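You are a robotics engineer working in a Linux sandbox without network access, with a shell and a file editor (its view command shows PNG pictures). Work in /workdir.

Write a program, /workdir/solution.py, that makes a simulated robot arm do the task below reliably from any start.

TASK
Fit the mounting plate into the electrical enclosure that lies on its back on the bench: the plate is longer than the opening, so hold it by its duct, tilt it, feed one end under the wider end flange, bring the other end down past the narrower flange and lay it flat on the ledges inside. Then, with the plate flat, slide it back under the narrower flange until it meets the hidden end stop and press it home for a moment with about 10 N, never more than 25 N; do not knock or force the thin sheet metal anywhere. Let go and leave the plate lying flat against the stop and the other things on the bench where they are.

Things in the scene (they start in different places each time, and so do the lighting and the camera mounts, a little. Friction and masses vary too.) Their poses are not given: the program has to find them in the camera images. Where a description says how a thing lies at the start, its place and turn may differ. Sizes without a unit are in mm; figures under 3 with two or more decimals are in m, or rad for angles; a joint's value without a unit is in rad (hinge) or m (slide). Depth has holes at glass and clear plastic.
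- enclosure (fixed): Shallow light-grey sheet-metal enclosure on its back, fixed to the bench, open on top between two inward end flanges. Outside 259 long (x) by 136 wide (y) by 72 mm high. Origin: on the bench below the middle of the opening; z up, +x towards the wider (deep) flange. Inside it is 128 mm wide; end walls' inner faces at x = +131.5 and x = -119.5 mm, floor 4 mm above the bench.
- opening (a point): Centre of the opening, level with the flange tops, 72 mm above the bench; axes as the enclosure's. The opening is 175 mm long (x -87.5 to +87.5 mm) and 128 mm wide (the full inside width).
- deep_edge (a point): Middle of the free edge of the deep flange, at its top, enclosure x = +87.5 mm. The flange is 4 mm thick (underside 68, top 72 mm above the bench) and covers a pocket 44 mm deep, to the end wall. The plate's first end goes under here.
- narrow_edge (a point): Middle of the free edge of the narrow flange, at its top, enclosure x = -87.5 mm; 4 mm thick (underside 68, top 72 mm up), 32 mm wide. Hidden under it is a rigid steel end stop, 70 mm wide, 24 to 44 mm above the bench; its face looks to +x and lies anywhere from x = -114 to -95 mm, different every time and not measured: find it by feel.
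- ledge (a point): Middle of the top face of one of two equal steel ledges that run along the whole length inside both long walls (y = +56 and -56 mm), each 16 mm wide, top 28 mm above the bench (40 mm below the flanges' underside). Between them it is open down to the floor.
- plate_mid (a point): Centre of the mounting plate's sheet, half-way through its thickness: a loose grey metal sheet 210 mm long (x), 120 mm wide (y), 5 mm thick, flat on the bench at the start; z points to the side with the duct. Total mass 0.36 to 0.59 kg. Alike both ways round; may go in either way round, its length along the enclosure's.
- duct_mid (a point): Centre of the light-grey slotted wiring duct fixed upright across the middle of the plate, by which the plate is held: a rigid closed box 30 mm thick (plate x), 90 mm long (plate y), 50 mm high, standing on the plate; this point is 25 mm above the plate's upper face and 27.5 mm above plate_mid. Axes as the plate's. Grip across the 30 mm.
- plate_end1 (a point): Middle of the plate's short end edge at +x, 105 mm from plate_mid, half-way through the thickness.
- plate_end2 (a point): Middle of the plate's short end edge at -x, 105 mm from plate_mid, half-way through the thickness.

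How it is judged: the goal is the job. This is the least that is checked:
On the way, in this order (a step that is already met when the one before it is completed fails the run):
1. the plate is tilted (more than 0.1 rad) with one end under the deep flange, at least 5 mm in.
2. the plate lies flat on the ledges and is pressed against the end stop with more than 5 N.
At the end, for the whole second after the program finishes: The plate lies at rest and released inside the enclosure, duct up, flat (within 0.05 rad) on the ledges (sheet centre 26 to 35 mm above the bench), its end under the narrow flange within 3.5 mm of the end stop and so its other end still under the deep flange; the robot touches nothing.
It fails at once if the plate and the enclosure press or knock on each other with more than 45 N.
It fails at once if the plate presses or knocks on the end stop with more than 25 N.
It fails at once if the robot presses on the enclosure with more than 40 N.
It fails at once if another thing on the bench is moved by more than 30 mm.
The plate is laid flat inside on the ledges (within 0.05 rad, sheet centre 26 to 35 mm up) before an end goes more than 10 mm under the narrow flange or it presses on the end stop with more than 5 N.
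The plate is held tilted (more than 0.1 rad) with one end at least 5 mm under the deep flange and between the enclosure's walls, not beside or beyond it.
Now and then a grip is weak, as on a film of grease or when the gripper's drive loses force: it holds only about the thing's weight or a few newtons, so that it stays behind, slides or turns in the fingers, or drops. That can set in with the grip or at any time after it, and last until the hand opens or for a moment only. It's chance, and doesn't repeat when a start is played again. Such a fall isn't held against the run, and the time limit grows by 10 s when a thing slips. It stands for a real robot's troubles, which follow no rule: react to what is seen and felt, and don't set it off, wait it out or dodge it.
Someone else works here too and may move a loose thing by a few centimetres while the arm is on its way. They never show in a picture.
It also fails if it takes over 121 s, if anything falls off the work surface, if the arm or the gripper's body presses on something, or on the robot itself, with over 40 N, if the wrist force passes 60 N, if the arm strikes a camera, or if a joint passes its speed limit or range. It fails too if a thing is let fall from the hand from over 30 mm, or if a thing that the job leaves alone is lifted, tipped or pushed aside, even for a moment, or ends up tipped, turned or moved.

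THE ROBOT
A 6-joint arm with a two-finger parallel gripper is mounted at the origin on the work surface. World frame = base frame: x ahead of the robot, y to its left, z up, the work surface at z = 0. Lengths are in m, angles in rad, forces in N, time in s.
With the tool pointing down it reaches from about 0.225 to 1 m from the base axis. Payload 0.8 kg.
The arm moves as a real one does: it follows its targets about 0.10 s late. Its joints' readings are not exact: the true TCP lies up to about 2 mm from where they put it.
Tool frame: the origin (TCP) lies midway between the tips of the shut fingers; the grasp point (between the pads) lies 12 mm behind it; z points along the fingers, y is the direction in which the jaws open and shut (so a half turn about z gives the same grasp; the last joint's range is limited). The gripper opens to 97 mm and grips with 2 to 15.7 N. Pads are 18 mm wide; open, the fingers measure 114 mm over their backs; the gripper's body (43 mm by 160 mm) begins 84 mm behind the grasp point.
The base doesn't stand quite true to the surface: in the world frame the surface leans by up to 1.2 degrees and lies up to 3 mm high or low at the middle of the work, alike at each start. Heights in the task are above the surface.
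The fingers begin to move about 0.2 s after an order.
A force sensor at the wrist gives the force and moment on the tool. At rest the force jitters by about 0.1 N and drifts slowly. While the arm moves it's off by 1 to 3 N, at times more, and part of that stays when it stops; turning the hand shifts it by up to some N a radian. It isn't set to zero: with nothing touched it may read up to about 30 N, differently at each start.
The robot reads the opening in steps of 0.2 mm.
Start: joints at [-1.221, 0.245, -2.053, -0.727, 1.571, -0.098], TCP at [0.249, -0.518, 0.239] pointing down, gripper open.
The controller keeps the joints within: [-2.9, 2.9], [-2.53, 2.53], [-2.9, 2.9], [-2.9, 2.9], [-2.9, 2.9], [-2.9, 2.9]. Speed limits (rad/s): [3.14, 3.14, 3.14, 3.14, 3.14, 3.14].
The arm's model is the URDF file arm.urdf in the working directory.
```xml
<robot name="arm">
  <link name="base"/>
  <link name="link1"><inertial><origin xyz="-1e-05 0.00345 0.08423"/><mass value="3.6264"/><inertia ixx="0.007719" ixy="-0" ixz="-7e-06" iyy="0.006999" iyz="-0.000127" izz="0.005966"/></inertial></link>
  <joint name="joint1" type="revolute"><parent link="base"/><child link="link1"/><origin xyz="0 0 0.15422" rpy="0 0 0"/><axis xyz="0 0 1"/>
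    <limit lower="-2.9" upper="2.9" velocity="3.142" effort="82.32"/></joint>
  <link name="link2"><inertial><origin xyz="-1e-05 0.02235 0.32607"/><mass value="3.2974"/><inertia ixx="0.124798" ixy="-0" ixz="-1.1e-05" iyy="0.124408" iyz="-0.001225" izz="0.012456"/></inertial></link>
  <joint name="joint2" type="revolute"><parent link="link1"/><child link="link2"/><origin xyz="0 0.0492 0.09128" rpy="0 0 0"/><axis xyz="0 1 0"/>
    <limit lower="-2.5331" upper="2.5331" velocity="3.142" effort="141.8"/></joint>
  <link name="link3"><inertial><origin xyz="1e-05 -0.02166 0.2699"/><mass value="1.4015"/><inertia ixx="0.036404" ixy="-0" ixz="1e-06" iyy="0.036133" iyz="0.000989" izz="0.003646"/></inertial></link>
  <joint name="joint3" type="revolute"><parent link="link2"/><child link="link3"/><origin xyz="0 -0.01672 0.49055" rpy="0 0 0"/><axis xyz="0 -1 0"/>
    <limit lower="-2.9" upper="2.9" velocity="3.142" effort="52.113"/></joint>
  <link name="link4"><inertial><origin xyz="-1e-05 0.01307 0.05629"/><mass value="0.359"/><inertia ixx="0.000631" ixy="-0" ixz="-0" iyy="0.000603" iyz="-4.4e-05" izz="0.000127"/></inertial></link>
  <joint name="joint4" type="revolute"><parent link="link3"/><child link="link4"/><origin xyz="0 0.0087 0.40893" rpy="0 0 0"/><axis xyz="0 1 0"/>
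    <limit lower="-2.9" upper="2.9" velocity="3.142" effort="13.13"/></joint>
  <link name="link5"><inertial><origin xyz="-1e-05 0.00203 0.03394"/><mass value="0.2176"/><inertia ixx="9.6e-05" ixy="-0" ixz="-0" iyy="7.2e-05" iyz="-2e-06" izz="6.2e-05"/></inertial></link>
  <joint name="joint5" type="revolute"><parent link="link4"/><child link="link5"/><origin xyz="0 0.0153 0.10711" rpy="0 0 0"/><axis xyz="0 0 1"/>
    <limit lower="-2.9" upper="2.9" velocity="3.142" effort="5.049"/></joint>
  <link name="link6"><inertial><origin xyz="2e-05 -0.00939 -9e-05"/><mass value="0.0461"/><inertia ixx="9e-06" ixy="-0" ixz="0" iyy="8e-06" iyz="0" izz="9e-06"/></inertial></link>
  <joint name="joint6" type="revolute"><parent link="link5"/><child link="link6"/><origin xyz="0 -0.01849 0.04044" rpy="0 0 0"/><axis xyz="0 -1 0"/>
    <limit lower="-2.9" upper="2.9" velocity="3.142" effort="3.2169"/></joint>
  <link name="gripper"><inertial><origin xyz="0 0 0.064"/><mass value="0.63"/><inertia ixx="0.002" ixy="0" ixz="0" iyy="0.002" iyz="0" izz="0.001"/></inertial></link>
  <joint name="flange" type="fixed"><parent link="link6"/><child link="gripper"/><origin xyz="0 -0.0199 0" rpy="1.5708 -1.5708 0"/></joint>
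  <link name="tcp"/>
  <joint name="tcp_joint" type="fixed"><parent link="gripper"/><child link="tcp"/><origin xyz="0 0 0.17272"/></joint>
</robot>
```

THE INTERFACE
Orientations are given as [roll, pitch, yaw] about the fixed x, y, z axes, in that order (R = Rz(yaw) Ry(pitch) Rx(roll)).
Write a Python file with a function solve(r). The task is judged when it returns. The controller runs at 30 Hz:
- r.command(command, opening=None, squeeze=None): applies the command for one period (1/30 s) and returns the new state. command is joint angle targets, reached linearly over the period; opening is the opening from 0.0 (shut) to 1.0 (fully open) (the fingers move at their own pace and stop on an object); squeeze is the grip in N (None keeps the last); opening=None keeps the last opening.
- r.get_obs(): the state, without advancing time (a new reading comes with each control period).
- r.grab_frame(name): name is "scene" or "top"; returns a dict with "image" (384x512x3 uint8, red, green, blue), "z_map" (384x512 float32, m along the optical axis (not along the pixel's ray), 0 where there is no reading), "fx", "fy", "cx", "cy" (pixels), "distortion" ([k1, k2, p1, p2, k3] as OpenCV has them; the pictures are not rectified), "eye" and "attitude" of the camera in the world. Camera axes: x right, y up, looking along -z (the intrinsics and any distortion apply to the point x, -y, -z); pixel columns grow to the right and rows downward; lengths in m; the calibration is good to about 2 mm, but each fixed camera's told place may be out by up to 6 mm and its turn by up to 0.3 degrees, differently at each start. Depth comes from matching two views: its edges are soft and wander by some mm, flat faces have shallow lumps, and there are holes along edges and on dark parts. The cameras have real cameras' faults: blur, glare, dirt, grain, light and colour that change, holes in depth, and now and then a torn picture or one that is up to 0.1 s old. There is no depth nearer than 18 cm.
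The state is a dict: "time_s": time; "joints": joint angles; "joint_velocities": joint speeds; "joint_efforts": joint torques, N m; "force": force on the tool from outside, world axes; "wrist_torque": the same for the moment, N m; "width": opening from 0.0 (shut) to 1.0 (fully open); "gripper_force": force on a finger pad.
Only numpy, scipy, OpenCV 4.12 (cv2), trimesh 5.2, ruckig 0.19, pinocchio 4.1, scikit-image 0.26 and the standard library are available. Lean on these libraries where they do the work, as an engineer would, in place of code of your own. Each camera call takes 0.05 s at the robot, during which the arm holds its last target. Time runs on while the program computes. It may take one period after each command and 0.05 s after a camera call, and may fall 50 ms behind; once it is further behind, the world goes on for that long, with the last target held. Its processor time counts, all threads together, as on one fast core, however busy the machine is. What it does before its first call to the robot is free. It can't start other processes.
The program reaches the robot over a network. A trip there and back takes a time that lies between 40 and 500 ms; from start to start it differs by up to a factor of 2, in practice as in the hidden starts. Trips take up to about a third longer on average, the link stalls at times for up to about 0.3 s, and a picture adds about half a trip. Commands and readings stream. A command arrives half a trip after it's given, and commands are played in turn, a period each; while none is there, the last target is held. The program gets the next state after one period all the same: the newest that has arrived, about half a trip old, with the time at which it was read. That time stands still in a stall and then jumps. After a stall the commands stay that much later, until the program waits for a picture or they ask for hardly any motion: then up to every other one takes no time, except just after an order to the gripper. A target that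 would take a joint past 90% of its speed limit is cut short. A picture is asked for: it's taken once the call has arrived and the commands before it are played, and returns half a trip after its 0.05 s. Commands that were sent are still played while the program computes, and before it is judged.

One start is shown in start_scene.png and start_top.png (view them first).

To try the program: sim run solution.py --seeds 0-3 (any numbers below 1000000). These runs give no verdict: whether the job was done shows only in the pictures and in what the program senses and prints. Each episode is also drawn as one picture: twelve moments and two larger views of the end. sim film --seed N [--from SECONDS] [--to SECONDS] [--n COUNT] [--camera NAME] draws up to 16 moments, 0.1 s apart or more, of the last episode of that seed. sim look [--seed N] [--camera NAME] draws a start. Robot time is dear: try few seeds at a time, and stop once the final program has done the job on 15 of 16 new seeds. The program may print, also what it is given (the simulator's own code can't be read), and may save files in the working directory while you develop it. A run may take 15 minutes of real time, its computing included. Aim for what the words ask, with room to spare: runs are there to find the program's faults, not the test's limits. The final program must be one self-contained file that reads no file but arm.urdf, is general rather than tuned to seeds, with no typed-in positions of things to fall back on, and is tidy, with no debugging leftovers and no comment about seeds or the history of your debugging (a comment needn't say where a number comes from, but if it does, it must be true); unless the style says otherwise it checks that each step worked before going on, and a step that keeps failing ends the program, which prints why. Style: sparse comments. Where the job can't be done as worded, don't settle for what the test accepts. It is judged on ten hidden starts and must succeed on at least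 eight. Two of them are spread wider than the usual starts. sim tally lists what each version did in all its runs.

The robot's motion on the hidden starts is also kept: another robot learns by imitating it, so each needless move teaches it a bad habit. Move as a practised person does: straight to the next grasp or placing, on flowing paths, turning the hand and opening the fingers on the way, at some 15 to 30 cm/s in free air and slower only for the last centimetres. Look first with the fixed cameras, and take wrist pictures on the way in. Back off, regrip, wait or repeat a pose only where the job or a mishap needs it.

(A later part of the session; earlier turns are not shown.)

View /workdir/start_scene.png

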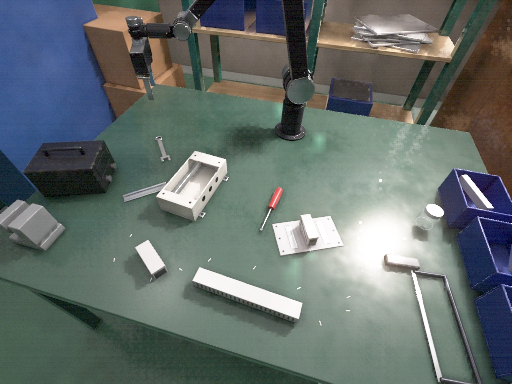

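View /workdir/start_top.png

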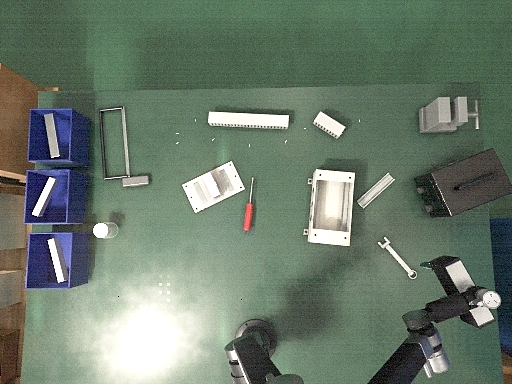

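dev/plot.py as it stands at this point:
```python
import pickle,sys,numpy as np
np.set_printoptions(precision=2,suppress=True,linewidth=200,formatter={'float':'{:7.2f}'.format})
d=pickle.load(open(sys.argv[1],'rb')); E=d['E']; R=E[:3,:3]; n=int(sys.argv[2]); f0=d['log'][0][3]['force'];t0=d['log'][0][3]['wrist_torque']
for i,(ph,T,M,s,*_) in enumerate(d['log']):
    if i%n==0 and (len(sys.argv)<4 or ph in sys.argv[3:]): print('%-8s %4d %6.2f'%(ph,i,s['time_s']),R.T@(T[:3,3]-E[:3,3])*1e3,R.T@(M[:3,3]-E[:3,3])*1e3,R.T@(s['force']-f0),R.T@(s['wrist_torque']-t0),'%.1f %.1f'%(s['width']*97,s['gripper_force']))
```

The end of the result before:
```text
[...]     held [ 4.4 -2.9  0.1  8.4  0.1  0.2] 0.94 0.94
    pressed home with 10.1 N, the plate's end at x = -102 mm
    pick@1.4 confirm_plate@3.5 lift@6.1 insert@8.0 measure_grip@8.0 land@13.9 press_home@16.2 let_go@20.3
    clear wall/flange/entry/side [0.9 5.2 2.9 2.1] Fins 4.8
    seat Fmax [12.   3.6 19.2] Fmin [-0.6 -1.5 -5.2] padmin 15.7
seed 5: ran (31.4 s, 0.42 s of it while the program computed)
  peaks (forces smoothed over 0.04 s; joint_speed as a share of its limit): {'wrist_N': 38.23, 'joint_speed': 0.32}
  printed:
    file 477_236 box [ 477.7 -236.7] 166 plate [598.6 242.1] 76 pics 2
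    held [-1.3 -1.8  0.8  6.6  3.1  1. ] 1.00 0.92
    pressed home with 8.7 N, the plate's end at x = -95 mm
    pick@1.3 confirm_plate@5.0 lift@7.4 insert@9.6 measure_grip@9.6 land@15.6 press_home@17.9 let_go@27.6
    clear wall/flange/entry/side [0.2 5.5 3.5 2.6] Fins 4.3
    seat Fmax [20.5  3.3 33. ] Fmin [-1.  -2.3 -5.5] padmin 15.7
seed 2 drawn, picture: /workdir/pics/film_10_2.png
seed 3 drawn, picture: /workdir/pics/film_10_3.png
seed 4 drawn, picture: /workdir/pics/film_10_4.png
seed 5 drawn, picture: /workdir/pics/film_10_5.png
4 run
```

```bash
cd /workdir; python dev/plot.py data/r_477_236.pkl 5 land press_home let_go; python dev/plot.py data/r_495_263.pkl 5 land press_home;  cat > dev/nose.py <<'E'
import pickle,sys
exec(open('solution.py').read())
np.set_printoptions(precision=2,suppress=True,linewidth=200,formatter={'float':'{:7.1f}'.format})
d=pickle.load(open(sys.argv[1],'rb')); E=d['E']; f0=None
for i,(ph,T,M,s,G) in enumerate(d['log']):
    if ph in('insert','land') and i%4==0:
        f0=f0 or s
        a,b=[inv(E)@X@inv(G)@NOSE for X in (T,M)]
        print(ph,np.r_[a[:3,3],turn(a)[1]]*1e3,np.r_[b[:3,3],turn(b)]*1e3,E[:3,:3].T@(s['force']-f0['force']),s['joint_velocities'][:5]*1e3)
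E
python dev/nose.py data/r_559_253.pkl
```

```text
land      385  15.67 [  18.29    1.87   45.53] [  20.14    2.00   53.40] [  -0.56    0.80   -4.88] [  -0.07   -0.16   -0.29] 30.1 15.7
land      390  15.86 [  18.29    1.87   45.53] [  16.84    2.35   50.71] [  -1.54    0.69   -4.52] [  -0.06   -0.04   -0.24] 30.1 15.7
land      395  16.02 [  18.29    1.87   46.18] [  17.56    2.03   47.40] [  -0.44    0.16   -4.57] [  -0.04   -0.06   -0.24] 30.1 15.7
land      400  16.18 [  18.29    1.87   45.90] [  18.10    1.88   46.17] [  -0.35    0.27   -4.60] [  -0.04   -0.05   -0.25] 30.1 15.7
land      405  16.29 [  18.29    1.87   45.33] [  18.22    1.84   45.87] [  -0.74    0.07   -4.40] [  -0.03   -0.03   -0.25] 30.1 15.7
land      410  16.52 [  18.29    1.87   44.95] [  18.52    1.74   45.65] [  -0.66    0.07   -4.49] [  -0.03   -0.03   -0.25] 30.1 15.7
land      415  16.68 [  18.29    1.87   44.77] [  18.53    1.73   45.65] [  -0.53    0.13   -4.66] [  -0.04   -0.03   -0.25] 30.1 15.7
land      420  16.85 [  18.29    1.87   44.60] [  18.77    1.65   44.98] [  -0.34    0.18   -4.90] [  -0.04   -0.06   -0.25] 30.1 15.7
land      425  17.02 [  18.29    1.87   44.09] [  18.56    1.74   44.59] [  -0.37    0.04   -4.12] [  -0.04   -0.04   -0.25] 30.1 15.7
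land      430  17.18 [  18.29    1.87   43.79] [  18.40    1.79   44.59] [  -0.66    0.05   -4.44] [  -0.04   -0.05   -0.25] 30.1 15.7
land      435  17.36 [  18.29    1.87   43.57] [  18.34    1.82   44.18] [  -0.44    0.09   -4.18] [  -0.04   -0.04   -0.24] 30.1 15.7
land      440  17.52 [  18.29    1.87   43.24] [  18.27    1.87   43.90] [  -0.37    0.07   -3.22] [   0.00   -0.17   -0.27] 30.1 15.7
land      445  17.67 [  18.29    1.87   43.01] [  18.22    1.96   43.81] [  -0.26   -0.16   -2.74] [   0.01   -0.24   -0.28] 30.1 15.7
land      450  17.81 [  18.29    1.87   42.83] [  18.12    2.03   43.66] [  -0.06   -0.32   -1.35] [   0.07   -0.37   -0.28] 30.1 15.7
press_home  455  18.02 [  17.02    1.87   42.76] [  17.96    2.11   43.57] [   0.34   -0.53    2.36] [   0.05   -0.56   -0.26] 30.1 15.7
press_home  460  18.18 [  15.76    1.87   42.78] [  17.53    2.26   43.56] [   0.76   -0.41    4.54] [   0.01   -0.70   -0.26] 30.1 15.7
press_home  465  18.34 [  14.95    1.87   42.83] [  16.70    2.57   43.56] [   1.39   -0.55    4.60] [  -0.05   -0.79   -0.25] 30.1 15.7
press_home  470  18.49 [  13.79    1.87   42.88] [  15.37    2.83   43.55] [   0.79    0.46    5.35] [   0.05   -0.86   -0.26] 30.1 15.8
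press_home  475  18.69 [  12.70    1.87   42.93] [  14.33    2.71   43.55] [   1.04   -0.02    4.95] [   0.04   -0.84   -0.24] 30.1 15.8
press_home  480  18.86 [  11.69    1.87   42.98] [  13.40    2.64   43.55] [   1.40   -0.04    4.86] [   0.03   -0.80   -0.25] 30.1 15.7
press_home  485  19.01 [  10.65    1.87   43.03] [  12.40    2.59   43.55] [   1.43    0.01    5.13] [   0.04   -0.79   -0.25] 30.1 15.7
press_home  490  19.18 [   9.65    1.87   43.08] [  11.34    2.53   43.56] [   1.43   -0.22    5.01] [   0.05   -0.75   -0.24] 30.1 15.7
press_home  495  19.33 [   8.69    1.87   43.12] [  10.53    2.49   43.55] [   3.38   -0.25    7.44] [  -0.02   -1.08   -0.24] 30.1 15.7
press_home  500  19.52 [   8.02    1.87   43.23] [  10.52    2.49   43.53] [   9.58   -0.51   16.09] [  -0.08   -2.04   -0.22] 30.1 15.7
press_home  505  19.69 [   7.70    1.87   43.42] [  10.53    2.50   43.48] [  14.65   -1.36   23.47] [  -0.25   -2.91   -0.21] 30.1 15.7
press_home  510  19.85 [   7.63    1.87   43.70] [  10.52    2.52   43.44] [  17.94   -1.99   28.92] [  -0.38   -3.62   -0.23] 30.1 15.7
press_home  515  20.01 [   7.75    1.87   44.03] [  10.53    2.53   43.42] [  19.97   -2.01   32.31] [  -0.45   -4.00   -0.25] 30.1 15.7
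press_home  520  20.18 [   7.97    1.87   44.32] [  10.53    2.54   43.36] [  19.75   -2.03   32.29] [  -0.43   -4.00   -0.23] 30.1 15.7
press_home  525  20.36 [   8.29    1.87   44.69] [  10.54    2.54   43.32] [  19.05   -1.73   31.82] [  -0.36   -3.84   -0.24] 30.1 15.7
press_home  530  20.51 [   8.64    1.87   45.05] [  10.54    2.54   43.32] [  18.85   -1.72   31.82] [  -0.34   -3.78   -0.23] 30.1 15.7
press_home  535  20.68 [   8.98    1.87   45.41] [  10.53    2.55   43.32] [  18.51   -1.74   32.29] [  -0.32   -3.72   -0.23] 30.1 15.7
press_home  540  20.86 [   9.32    1.87   45.78] [  10.54    2.54   43.32] [  18.36   -1.59   32.65] [  -0.31   -3.68   -0.23] 30.1 15.7
press_home  545  21.02 [   9.53    1.87   46.15] [  10.55    2.54   43.28] [  16.15   -0.58   29.62] [  -0.16   -3.25   -0.23] 30.1 15.7
press_home  550  21.17 [   9.54    1.87   46.48] [  10.55    2.55   43.29] [  14.70   -0.28   27.52] [  -0.08   -3.01   -0.22] 30.1 15.7
press_home  555  21.34 [   9.56    1.87   46.76] [  10.56    2.54   43.30] [  10.90    0.97   22.51] [   0.16   -2.26   -0.21] 30.1 15.7
press_home  560  21.52 [   9.55    1.87   46.98] [  10.59    2.53   43.32] [   7.68    2.36   14.84] [   0.41   -1.51   -0.21] 30.1 15.7
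press_home  565  21.68 [   9.46    1.87   47.14] [  10.59    2.52   43.32] [   6.86    2.59   12.81] [   0.48   -1.27   -0.21] 30.1 15.7
press_home  570  21.83 [   9.34    1.87   47.28] [  10.60    2.52   43.33] [   5.97    2.85   11.40] [   0.53   -1.11   -0.21] 30.1 15.7
press_home  575  22.01 [   9.20    1.87   47.40] [  10.60    2.52   43.33] [   5.84    3.16   10.09] [   0.56   -0.98   -0.21] 30.1 15.7
press_home  580  22.18 [   9.04    1.88   47.50] [  10.60    2.52   43.34] [   5.81    3.11    9.45] [   0.58   -0.94   -0.21] 30.1 15.7
press_home  585  22.36 [   8.88    1.89   47.60] [  10.62    2.51   43.33] [   5.99    3.10    8.95] [   0.58   -0.90   -0.22] 30.1 15.7
press_home  590  22.48 [   8.72    1.89   47.70] [  10.62    2.51   43.33] [   6.07    3.09    8.82] [   0.58   -0.89   -0.22] 30.1 15.7
press_home  595  22.69 [   8.57    1.90   47.79] [  10.62    2.51   43.34] [   6.45    3.12    8.50] [   0.57   -0.89   -0.22] 30.1 15.7
press_home  600  22.86 [   8.42    1.90   47.88] [  10.62    2.51   43.33] [   6.50    2.87    8.30] [   0.57   -0.89   -0.23] 30.1 15.8
press_home  605  23.02 [   8.28    1.90   47.97] [  10.63    2.50   43.33] [   6.57    2.94    8.17] [   0.54   -0.91   -0.21] 30.1 15.8
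press_home  610  23.18 [   8.17    1.90   48.02] [  10.62    2.49   43.33] [   6.83    2.83    8.12] [   0.53   -0.95   -0.21] 30.1 15.8
press_home  615  23.36 [   8.05    1.90   48.11] [  10.64    2.48   43.32] [   6.58    2.90    7.59] [   0.52   -0.92   -0.20] 30.1 15.8
press_home  620  23.49 [   7.93    1.90   48.19] [  10.63    2.49   43.32] [   7.09    2.83    7.99] [   0.49   -0.99   -0.20] 30.1 15.8
press_home  625  23.68 [   7.81    1.90   48.27] [  10.64    2.48   43.32] [   7.17    2.78    7.84] [   0.48   -1.02   -0.20] 30.1 15.8
press_home  630  23.85 [   7.69    1.90   48.35] [  10.65    2.48   43.32] [   7.11    2.76    7.37] [   0.49   -1.00   -0.20] 30.1 15.8
press_home  635  23.98 [   7.57    1.90   48.43] [  10.65    2.47   43.31] [   7.38    2.61    7.51] [   0.47   -1.03   -0.19] 30.1 15.8
press_home  640  24.18 [   7.46    1.90   48.51] [  10.65    2.47   43.31] [   7.60    2.64    7.37] [   0.47   -1.02   -0.20] 30.1 15.8
press_home  645  24.32 [   7.34    1.90   48.58] [  10.65    2.47   43.30] [   7.66    2.51    7.64] [   0.44   -1.09   -0.20] 30.1 15.8
press_home  650  24.52 [   7.24    1.90   48.67] [  10.66    2.47   43.29] [   8.40    2.18    9.20] [   0.39   -1.25   -0.20] 30.1 15.8
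press_home  655  24.68 [   7.14    1.90   48.77] [  10.65    2.47   43.28] [   9.08    1.92   10.33] [   0.34   -1.41   -0.20] 30.1 15.8
press_home  660  24.85 [   7.06    1.90   48.86] [  10.67    2.46   43.29] [   7.32    2.62    6.34] [   0.44   -1.06   -0.21] 30.1 15.8
press_home  665  24.99 [   6.97    1.90   48.92] [  10.67    2.46   43.30] [   7.43    2.63    5.96] [   0.45   -1.04   -0.20] 30.1 15.8
press_home  670  25.19 [   6.87    1.90   48.98] [  10.67    2.46   43.30] [   7.44    2.61    5.65] [   0.46   -0.99   -0.21] 30.1 15.8
press_home  675  25.35 [   6.77    1.90   49.04] [  10.67    2.46   43.30] [   7.51    2.51    5.22] [   0.46   -0.99   -0.21] 30.1 15.8
press_home  680  25.52 [   6.66    1.90   49.09] [  10.67    2.46   43.29] [   7.98    2.21    6.06] [   0.41   -1.10   -0.21] 30.1 15.8
press_home  685  25.68 [   6.56    1.90   49.16] [  10.67    2.45   43.28] [   8.48    2.12    7.39] [   0.37   -1.24   -0.18] 30.1 15.8
press_home  690  25.86 [   6.47    1.90   49.24] [  10.67    2.45   43.27] [   9.07    1.97    8.54] [   0.32   -1.36   -0.18] 30.1 15.8
press_home  695  26.02 [   6.39    1.90   49.33] [  10.68    2.45   43.27] [   8.35    2.06    6.69] [   0.37   -1.23   -0.19] 30.1 15.8
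press_home  700  26.19 [   6.32    1.90   49.39] [  10.68    2.45   43.27] [   7.91    2.33    4.94] [   0.41   -1.10   -0.20] 30.1 15.8
press_home  705  26.36 [   6.24    1.90   49.44] [  10.69    2.44   43.28] [   7.66    2.16    4.22] [   0.42   -1.06   -0.20] 30.1 15.8
press_home  710  26.49 [   6.15    1.90   49.48] [  10.69    2.43   43.28] [   7.53    2.33    4.06] [   0.42   -1.05   -0.18] 30.1 15.8
press_home  715  26.65 [   6.06    1.90   49.52] [  10.69    2.44   43.28] [   7.73    2.48    4.13] [   0.41   -1.05   -0.18] 30.1 15.8
press_home  720  26.85 [   5.96    1.90   49.56] [  10.69    2.44   43.29] [   7.90    2.17    4.08] [   0.40   -1.08   -0.17] 30.1 15.8
press_home  725  27.01 [   5.86    1.90   49.60] [  10.69    2.44   43.28] [   8.12    2.10    4.24] [   0.39   -1.11   -0.17] 30.1 15.8
press_home  730  27.19 [   5.77    1.90   49.64] [  10.70    2.44   43.27] [   8.54    1.96    4.56] [   0.36   -1.18   -0.18] 30.1 15.8
press_home  735  27.32 [   5.69    1.90   49.68] [  10.70    2.43   43.26] [   8.99    1.92    5.39] [   0.34   -1.27   -0.19] 30.1 15.8
press_home  740  27.51 [   5.61    1.90   49.74] [  10.69    2.43   43.26] [   9.38    1.72    6.30] [   0.31   -1.38   -0.16] 30.1 15.8
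let_go    745  27.69 [   5.58    1.90   49.76] [  10.70    2.43   43.24] [   9.76    1.58    7.08] [   0.27   -1.48   -0.17] 30.1 15.8
let_go    750  27.82 [   5.58    1.90   49.76] [  10.70    2.43   43.24] [  10.19    1.46    7.65] [   0.26   -1.54   -0.17] 30.1 15.8
let_go    755  28.02 [   5.58    1.90   49.76] [  10.71    2.43   43.25] [   8.63    2.05    4.10] [   0.33   -1.27   -0.18] 30.1 15.8
let_go    760  28.18 [   5.58    1.90   49.82] [   7.71    1.81   44.43] [  -0.03   -0.52   -0.15] [  -0.04   -0.04   -0.23] 40.4 0.0
let_go    765  28.35 [   5.56    1.96   57.92] [   5.84    1.68   47.50] [  -0.74   -0.17   -0.02] [  -0.05   -0.05   -0.24] 61.2 0.0
let_go    770  28.50 [   5.47    2.15   86.43] [   5.23    1.77   49.16] [  -0.37   -0.08   -0.01] [  -0.05   -0.05   -0.24] 62.9 0.0
let_go    775  28.65 [   5.37    2.37  119.70] [   5.35    1.71   51.20] [   0.32    0.28   -0.86] [  -0.05   -0.04   -0.24] 63.1 0.0
let_go    780  28.84 [   5.29    2.53  144.94] [   5.77    1.35   72.30] [  -0.74   -0.42    0.47] [  -0.04   -0.04   -0.25] 63.1 0.0
let_go    785  29.02 [   5.27    2.57  149.76] [   5.41    1.22  102.60] [  -0.45   -0.44   -0.78] [  -0.04   -0.05   -0.24] 63.1 0.0
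land      345  15.40 [  16.54    1.05   45.73] [  18.98    1.09   52.39] [   0.76   -0.14   -5.01] [   0.20   -0.56   -0.14] 30.1 15.7
land      350  15.64 [  16.54    1.05   45.73] [  16.31    1.15   46.30] [   0.35   -0.21   -5.38] [   0.20   -0.49   -0.14] 30.1 15.7
land      355  15.78 [  16.54    1.05   45.22] [  16.31    1.14   45.68] [   0.53   -0.44   -5.52] [   0.21   -0.49   -0.14] 30.1 15.7
land      360  15.95 [  16.54    1.05   44.87] [  16.44    1.15   45.62] [   0.64   -0.23   -5.60] [   0.21   -0.49   -0.14] 30.1 15.6
land      365  16.14 [  16.54    1.05   44.72] [  16.43    1.15   45.62] [   0.64   -0.35   -5.49] [   0.21   -0.50   -0.13] 30.1 15.6
land      370  16.25 [  16.54    1.05   44.65] [  16.48    1.20   45.44] [   0.62   -0.24   -5.37] [   0.20   -0.48   -0.14] 30.1 15.6
land      375  16.45 [  16.54    1.05   44.21] [  16.74    1.51   44.36] [   0.66   -0.20   -5.78] [   0.21   -0.51   -0.14] 30.1 15.6
land      380  16.64 [  16.54    1.05   43.71] [  16.53    1.27   44.51] [   0.56   -0.27   -5.61] [   0.20   -0.49   -0.14] 30.1 15.7
land      385  16.79 [  16.54    1.05   43.60] [  16.43    1.16   44.49] [   0.55   -0.17   -5.64] [   0.20   -0.50   -0.14] 30.1 15.7
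land      390  16.90 [  16.54    1.05   43.50] [  16.40    1.13   44.15] [   0.62   -0.05   -5.03] [   0.21   -0.49   -0.14] 30.1 15.7
land      395  17.13 [  16.54    1.05   43.11] [  16.33    1.08   43.75] [   0.66   -0.20   -5.05] [   0.25   -0.46   -0.15] 30.1 15.6
land      400  17.29 [  16.54    1.05   42.90] [  16.30    1.04   43.78] [   0.67   -0.23   -5.18] [   0.26   -0.45   -0.16] 30.1 15.6
land      405  17.43 [  16.54    1.05   42.83] [  16.24    0.98   43.70] [   0.79   -0.33   -4.90] [   0.22   -0.43   -0.14] 30.1 15.6
land      410  17.61 [  16.54    1.05   42.60] [  16.17    0.90   43.29] [   0.83   -0.55   -2.31] [   0.29   -0.46   -0.14] 30.1 15.6
land      415  17.77 [  16.54    1.05   42.42] [  16.17    0.90   43.29] [   0.79   -0.46   -2.14] [   0.33   -0.48   -0.12] 30.1 15.6
land      420  17.97 [  16.54    1.05   42.35] [  16.12    0.85   43.28] [   1.53    0.69    1.07] [   0.50   -0.61   -0.13] 30.1 15.6
press_home  425  18.12 [  14.57    1.05   42.36] [  15.97    0.69   43.27] [   1.68    1.28    5.00] [   0.64   -0.76   -0.13] 30.1 15.7
press_home  430  18.29 [  13.64    1.05   42.41] [  15.92    0.62   43.27] [   1.96    1.50    6.08] [   0.68   -0.82   -0.12] 30.1 15.7
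press_home  435  18.47 [  13.15    1.05   42.47] [  15.46    0.07   43.26] [   1.82    0.87    4.77] [   0.63   -0.84   -0.15] 30.1 15.7
press_home  440  18.63 [  12.61    1.05   42.51] [  14.75   -0.70   43.26] [   2.77    0.39    5.53] [   0.51   -0.98   -0.13] 30.1 15.7
press_home  445  18.81 [  11.85    1.05   42.56] [  13.77   -0.74   43.26] [   2.32   -0.78    4.80] [   0.31   -0.86   -0.12] 30.1 15.7
press_home  450  18.95 [  11.04    1.05   42.61] [  13.13   -0.55   43.26] [   2.52   -1.16    4.71] [   0.28   -0.85   -0.12] 30.1 15.7
press_home  455  19.13 [  10.49    1.05   42.62] [  12.52   -0.44   43.27] [   2.56   -0.61    4.92] [   0.31   -0.85   -0.12] 30.1 15.7
press_home  460  19.29 [   9.74    1.05   42.67] [  11.91   -0.37   43.27] [   2.61   -0.44    4.88] [   0.34   -0.85   -0.12] 30.1 15.7
press_home  465  19.48 [   9.19    1.05   42.72] [  11.46   -0.33   43.27] [   2.69   -0.52    4.88] [   0.34   -0.84   -0.12] 30.1 15.7
press_home  470  19.59 [   8.61    1.05   42.77] [  10.85   -0.29   43.27] [   2.78   -0.25    4.57] [   0.33   -0.83   -0.12] 30.1 15.7
press_home  475  19.78 [   7.89    1.05   42.81] [   9.88   -0.19   43.28] [   2.76   -0.43    4.96] [   0.30   -0.82   -0.12] 30.1 15.7
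press_home  480  19.96 [   7.08    1.05   42.86] [   9.07   -0.05   43.28] [   2.71   -0.98    4.48] [   0.27   -0.80   -0.12] 30.1 15.7
press_home  485  20.12 [   6.33    1.05   42.91] [   8.46    0.04   43.28] [   2.63   -0.53    4.64] [   0.29   -0.80   -0.13] 30.1 15.7
press_home  490  20.30 [   5.66    1.05   42.95] [   7.65    0.13   43.27] [   2.65   -0.37    4.67] [   0.31   -0.78   -0.13] 30.1 15.6
press_home  495  20.45 [   4.88    1.05   43.00] [   6.90    0.20   43.28] [   2.76   -0.51    4.87] [   0.29   -0.76   -0.12] 30.1 15.6
press_home  500  20.57 [   4.14    1.05   43.04] [   6.39    0.27   43.28] [   2.57   -0.42    4.30] [   0.28   -0.75   -0.12] 30.1 15.6
press_home  505  20.76 [   3.49    1.05   43.08] [   5.61    0.37   43.28] [   2.72   -0.71    4.83] [   0.29   -0.73   -0.13] 30.1 15.6
press_home  510  20.96 [   2.77    1.05   43.12] [   4.68    0.47   43.29] [   2.27   -0.32    4.84] [   0.28   -0.71   -0.13] 30.1 15.6
press_home  515  21.14 [   1.96    1.05   43.17] [   3.93    0.54   43.28] [   2.82   -0.47    4.58] [   0.29   -0.70   -0.13] 30.1 15.6
press_home  520  21.25 [   1.27    1.05   43.22] [   3.66    0.58   43.27] [   4.64   -0.50    6.10] [   0.28   -1.05   -0.14] 30.1 15.7
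press_home  525  21.42 [   0.92    1.05   43.28] [   3.65    0.58   43.25] [   5.79    0.59    8.83] [   0.49   -1.30   -0.19] 30.1 15.7
press_home  530  21.62 [   0.75    1.05   43.39] [   3.66    0.56   43.21] [   9.36    1.70   13.07] [   0.67   -1.96   -0.21] 30.1 15.7
press_home  535  21.80 [   0.62    1.05   43.54] [   3.67    0.55   43.17] [  11.31    2.88   15.88] [   0.85   -2.37   -0.22] 30.1 15.7
press_home  540  21.93 [   0.53    1.05   43.72] [   3.67    0.56   43.17] [  11.69    3.27   16.98] [   0.92   -2.47   -0.22] 30.1 15.7
press_home  545  22.07 [   0.47    1.07   43.87] [   3.67    0.55   43.15] [  11.88    3.52   17.84] [   0.97   -2.55   -0.22] 30.1 15.7
insert [   92.3  -168.5   102.7     6.3] [   92.7  -168.5   102.7     4.4     5.4    -1.2] [    0.0     0.0     0.0] [    0.9     0.0    -0.1     0.6     2.3]
insert [   90.2  -156.1   102.8    25.0] [   92.6  -168.6   102.7     4.4     5.4    -0.9] [    0.1    -0.3     0.2] [   11.2     5.3     1.2     1.0    -4.6]
insert [   84.7  -122.6   102.9    75.4] [   92.5  -169.0   102.7     4.4     5.4    -0.0] [    0.0     0.0    -0.1] [    8.8    -0.5    -0.7     1.2     2.8]
insert [   78.7   -85.4   102.9   131.5] [   92.5  -169.0   102.7     4.2     5.5     0.7] [    0.1    -0.7    -0.3] [  -15.5     1.0     1.0   -21.8    32.7]
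insert [   73.7   -53.4   102.9   179.7] [   90.3  -161.4   102.5     2.7    20.4     6.6] [   -1.1    -2.3     0.4] [ -238.0    35.7    46.5  -216.1    21.3]
insert [   70.0   -28.0   102.8   217.9] [   85.1  -134.3   102.8     2.2    61.8     6.6] [    0.5    -0.4    -1.2] [ -465.9    81.0    90.2  -328.9   180.0]
insert [   67.5   -10.6   102.5   244.2] [   78.9   -94.6   102.9     2.3   119.4     3.5] [   -3.2    -0.1     1.0] [ -478.7   107.2   138.7  -293.4   229.5]
insert [   66.3    -2.0   101.9   257.0] [   73.5   -57.2   102.8     1.6   173.9     1.6] [    0.3     0.8    -0.0] [ -375.4   112.2   144.5  -203.1   222.5]
insert [   66.4    -0.0    99.4   259.9] [   71.1   -40.0   102.6     1.3   199.1     1.1] [    0.8    -0.1    -0.2] [ -312.2    96.9   136.6  -160.4   202.3]
insert [   67.4     0.0    93.3   260.0] [   67.7   -15.4   102.4     0.6   236.1     0.6] [    0.0     1.0     2.0] [ -195.4    67.0    93.9   -93.8   142.2]
insert [   68.9     0.0    85.4   260.0] [   66.4    -2.9   101.8     0.4   254.9    -0.3] [   -0.0     1.1    -0.5] [  -69.0    35.8    24.5   -52.2    53.5]
insert [   70.8     0.0    77.5   260.0] [   66.1    -0.2    99.9     0.5   259.8     0.1] [   -0.4     0.3     0.2] [  -10.7    60.7    -0.6   -86.5    12.6]
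insert [   73.3     0.0    69.8   260.0] [   64.9     1.3    95.2     2.9   264.2     1.0] [    0.2     0.7     1.5] [   -9.9   106.6     0.7  -142.5     4.8]
insert [   76.6     0.0    62.4   260.0] [   65.5     2.1    87.8     4.0   265.6     1.1] [   -0.4     0.0     0.0] [  -13.0   122.4   -67.0  -149.9     3.3]
insert [   81.0    -0.0    56.2   260.0] [   67.4     1.4    83.0     2.5   263.4     0.8] [    0.9    -0.6     0.4] [  -15.8   119.9   -75.5  -152.0     2.5]
insert [   87.2    -0.0    51.0   260.0] [   71.9     0.5    71.9     0.7   261.0     0.3] [    0.8    -0.2     0.6] [  -20.4   110.4   -65.9  -164.5     6.2]
insert [   94.4    -0.0    46.6   260.0] [   75.6     0.3    63.7     0.3   260.5     0.1] [   -0.8    -0.6     0.1] [  -25.0    93.4   -74.0  -160.9     3.8]
insert [  101.3    -0.0    43.4   259.7] [   80.4     0.1    56.8     0.1   260.1     0.1] [   -0.3    -0.2    -0.3] [  -37.6    64.4   -93.7  -149.0    11.7]
insert [  107.4    -0.0    41.2   257.8] [   86.4     0.1    51.5     0.2   260.2     0.2] [   -0.3     0.7     0.2] [  -55.4    45.4  -116.1  -151.8    11.4]
insert [  113.2    -0.0    39.5   253.1] [   93.2     0.1    47.3     0.1   260.0     0.0] [    0.4    -0.1     0.2] [  -61.1    29.2  -121.4  -137.7    11.1]
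insert [  118.0    -0.0    38.2   246.2] [  100.7     0.0    43.7    -0.0   259.5    -0.2] [    0.7     1.0     0.1] [  -52.6    17.6  -104.0  -108.8     9.5]
insert [  121.3    -0.0    37.4   237.4] [  105.0     0.1    42.1     0.0   258.6    -0.2] [    0.7     0.4     0.5] [  -44.1     5.7   -92.5   -77.5    -2.1]
insert [  123.7    -0.0    37.0   224.7] [  105.0     0.1    42.1     0.0   258.6    -0.2] [    0.7     0.4     0.5] [  -44.1     5.7   -92.5   -77.5    -2.1]
insert [  125.1    -0.0    36.6   208.9] [  116.3    -0.4    38.5    -1.7   249.5    -0.3] [    0.9     0.1    -0.0] [  -11.9     2.3   -28.9    -1.6    -9.7]
insert [  125.6     0.0    36.4   193.4] [  117.0    -0.0    38.4    -0.4   248.2     0.5] [   -1.1    -0.1     0.6] [   -6.2    -0.7   -14.2    -1.6   -12.8]
insert [  125.6     0.0    36.3   178.7] [  119.7     0.3    37.8     1.5   242.7     0.4] [   -0.6     0.0     0.0] [   -9.5    -1.0   -24.6    -0.1   -44.0]
insert [  125.6     0.0    36.2   163.7] [  123.1     0.1    36.7     0.2   229.4    -0.3] [   -1.2    -0.1     0.9] [   -0.4    -0.6    -0.8   101.6   -67.9]
insert [  125.6     0.0    36.1   147.2] [  125.3    -0.1    36.0    -1.0   219.4    -1.4] [   -0.8     0.3     0.3] [   -6.9    -0.8    -1.6   124.4   -76.8]
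insert [  125.5     0.0    35.9   127.9] [  130.7    -0.5    34.3    -4.3   191.5    -3.6] [    0.3     0.0    -0.5] [   23.7     1.5    61.9   133.2   -70.4]
insert [  125.2    -0.0    35.6   104.7] [  128.8     0.3    35.1    -2.3   181.7    -2.8] [    0.2     0.8    -0.3] [   45.3    -2.3    80.5   130.9   -71.9]
insert [  124.6    -0.0    34.9    77.4] [  126.8     0.3    35.9    -0.8   166.3    -1.1] [   -0.3     0.7     0.1] [   44.9    -3.1    61.4   139.8   -72.9]
insert [  123.6    -0.0    34.1    46.6] [  126.1     0.1    36.3    -0.1   151.1    -0.2] [   -0.1     0.3     0.3] [   38.7     1.5    66.7   151.7   -82.6]
insert [  122.6    -0.0    33.3    16.3] [  125.5     0.1    36.8     0.8   133.6     0.2] [    0.0    -0.1     0.1] [   35.8     1.9    79.3   182.2   -95.8]
insert [  122.0    -0.0    32.8     1.4] [  125.0     0.2    36.8     1.2   113.3     0.2] [   -0.2     0.2     0.7] [   50.2    32.0    93.0   213.1  -115.2]
land [  122.0    -0.0    32.8    -0.0] [  124.6     0.0    35.5     0.3    84.4     0.1] [   -0.2     0.8     0.9] [   58.0    41.2   115.1   250.7  -129.1]
land [  122.0    -0.0    32.8    -0.0] [  123.8    -0.0    34.5     0.0    56.1     0.0] [   -1.1    -1.0    -0.6] [   63.1    47.8   134.0   273.0  -144.5]
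land [  122.0    -0.0    32.8    -0.0] [  122.7    -0.0    33.5    -0.1    25.4     0.2] [   -0.3    -0.6     0.4] [   54.6    47.8   123.1   244.1  -120.0]
land [  122.0    -0.0    32.9    -0.0] [  121.7    -0.0    32.8    -0.1     5.8     0.5] [   -0.8    -0.1     0.5] [   18.3    15.2    47.0    94.9   -50.8]
land [  122.0    -0.0    32.5    -0.0] [  121.8    -0.1    32.7    -0.1     0.6     0.3] [   -0.4     0.2     0.0] [    0.9    -1.5     3.6    11.9   -10.0]
land [  122.0    -0.0    32.1    -0.0] [  122.0    -0.1    32.7    -0.1    -0.2     0.1] [   -0.4     0.1     0.2] [   -0.6     3.0    -2.5     1.2    -1.6]
land [  122.0    -0.0    31.9    -0.0] [  122.0    -0.1    32.7    -0.2    -0.3     0.2] [   -0.3    -0.1     0.1] [    0.3     4.2     1.8     1.4     3.2]
land [  122.0    -0.0    31.8    -0.0] [  122.0    -0.1    32.7    -0.2    -0.3     0.2] [   -0.1     0.1     0.1] [    0.0     3.6     2.2    -2.7     1.5]
land [  122.0    -0.0    31.6    -0.0] [  122.1    -0.2    32.2    -0.6    -0.7     0.2] [   -0.4    -0.4     2.4] [   -2.2     4.9     2.5     3.0     3.3]
land [  122.0    -0.0    31.4    -0.0] [  121.9    -0.1    32.1    -0.2    -0.2     0.2] [    0.3    -0.2     2.5] [   -0.9     2.7     2.8    -9.1    -0.4]
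land [  122.0    -0.0    31.2    -0.0] [  121.9    -0.0    32.0     0.0     0.1     0.2] [   -0.0    -0.3     2.9] [    1.2     1.4    -3.3    -8.6    -1.8]
land [  122.0    -0.0    31.1    -0.0] [  121.8     0.0    31.8     0.2     0.4     0.2] [    0.2    -0.0     3.5] [   -0.9     5.3    -3.0    -3.7     1.2]
land [  122.0     0.0    30.9    -0.0] [  121.5     0.2    31.7     0.6     1.0     0.2] [   -0.0    -0.3     3.7] [   -0.8     3.8     8.6     3.0     1.3]
```

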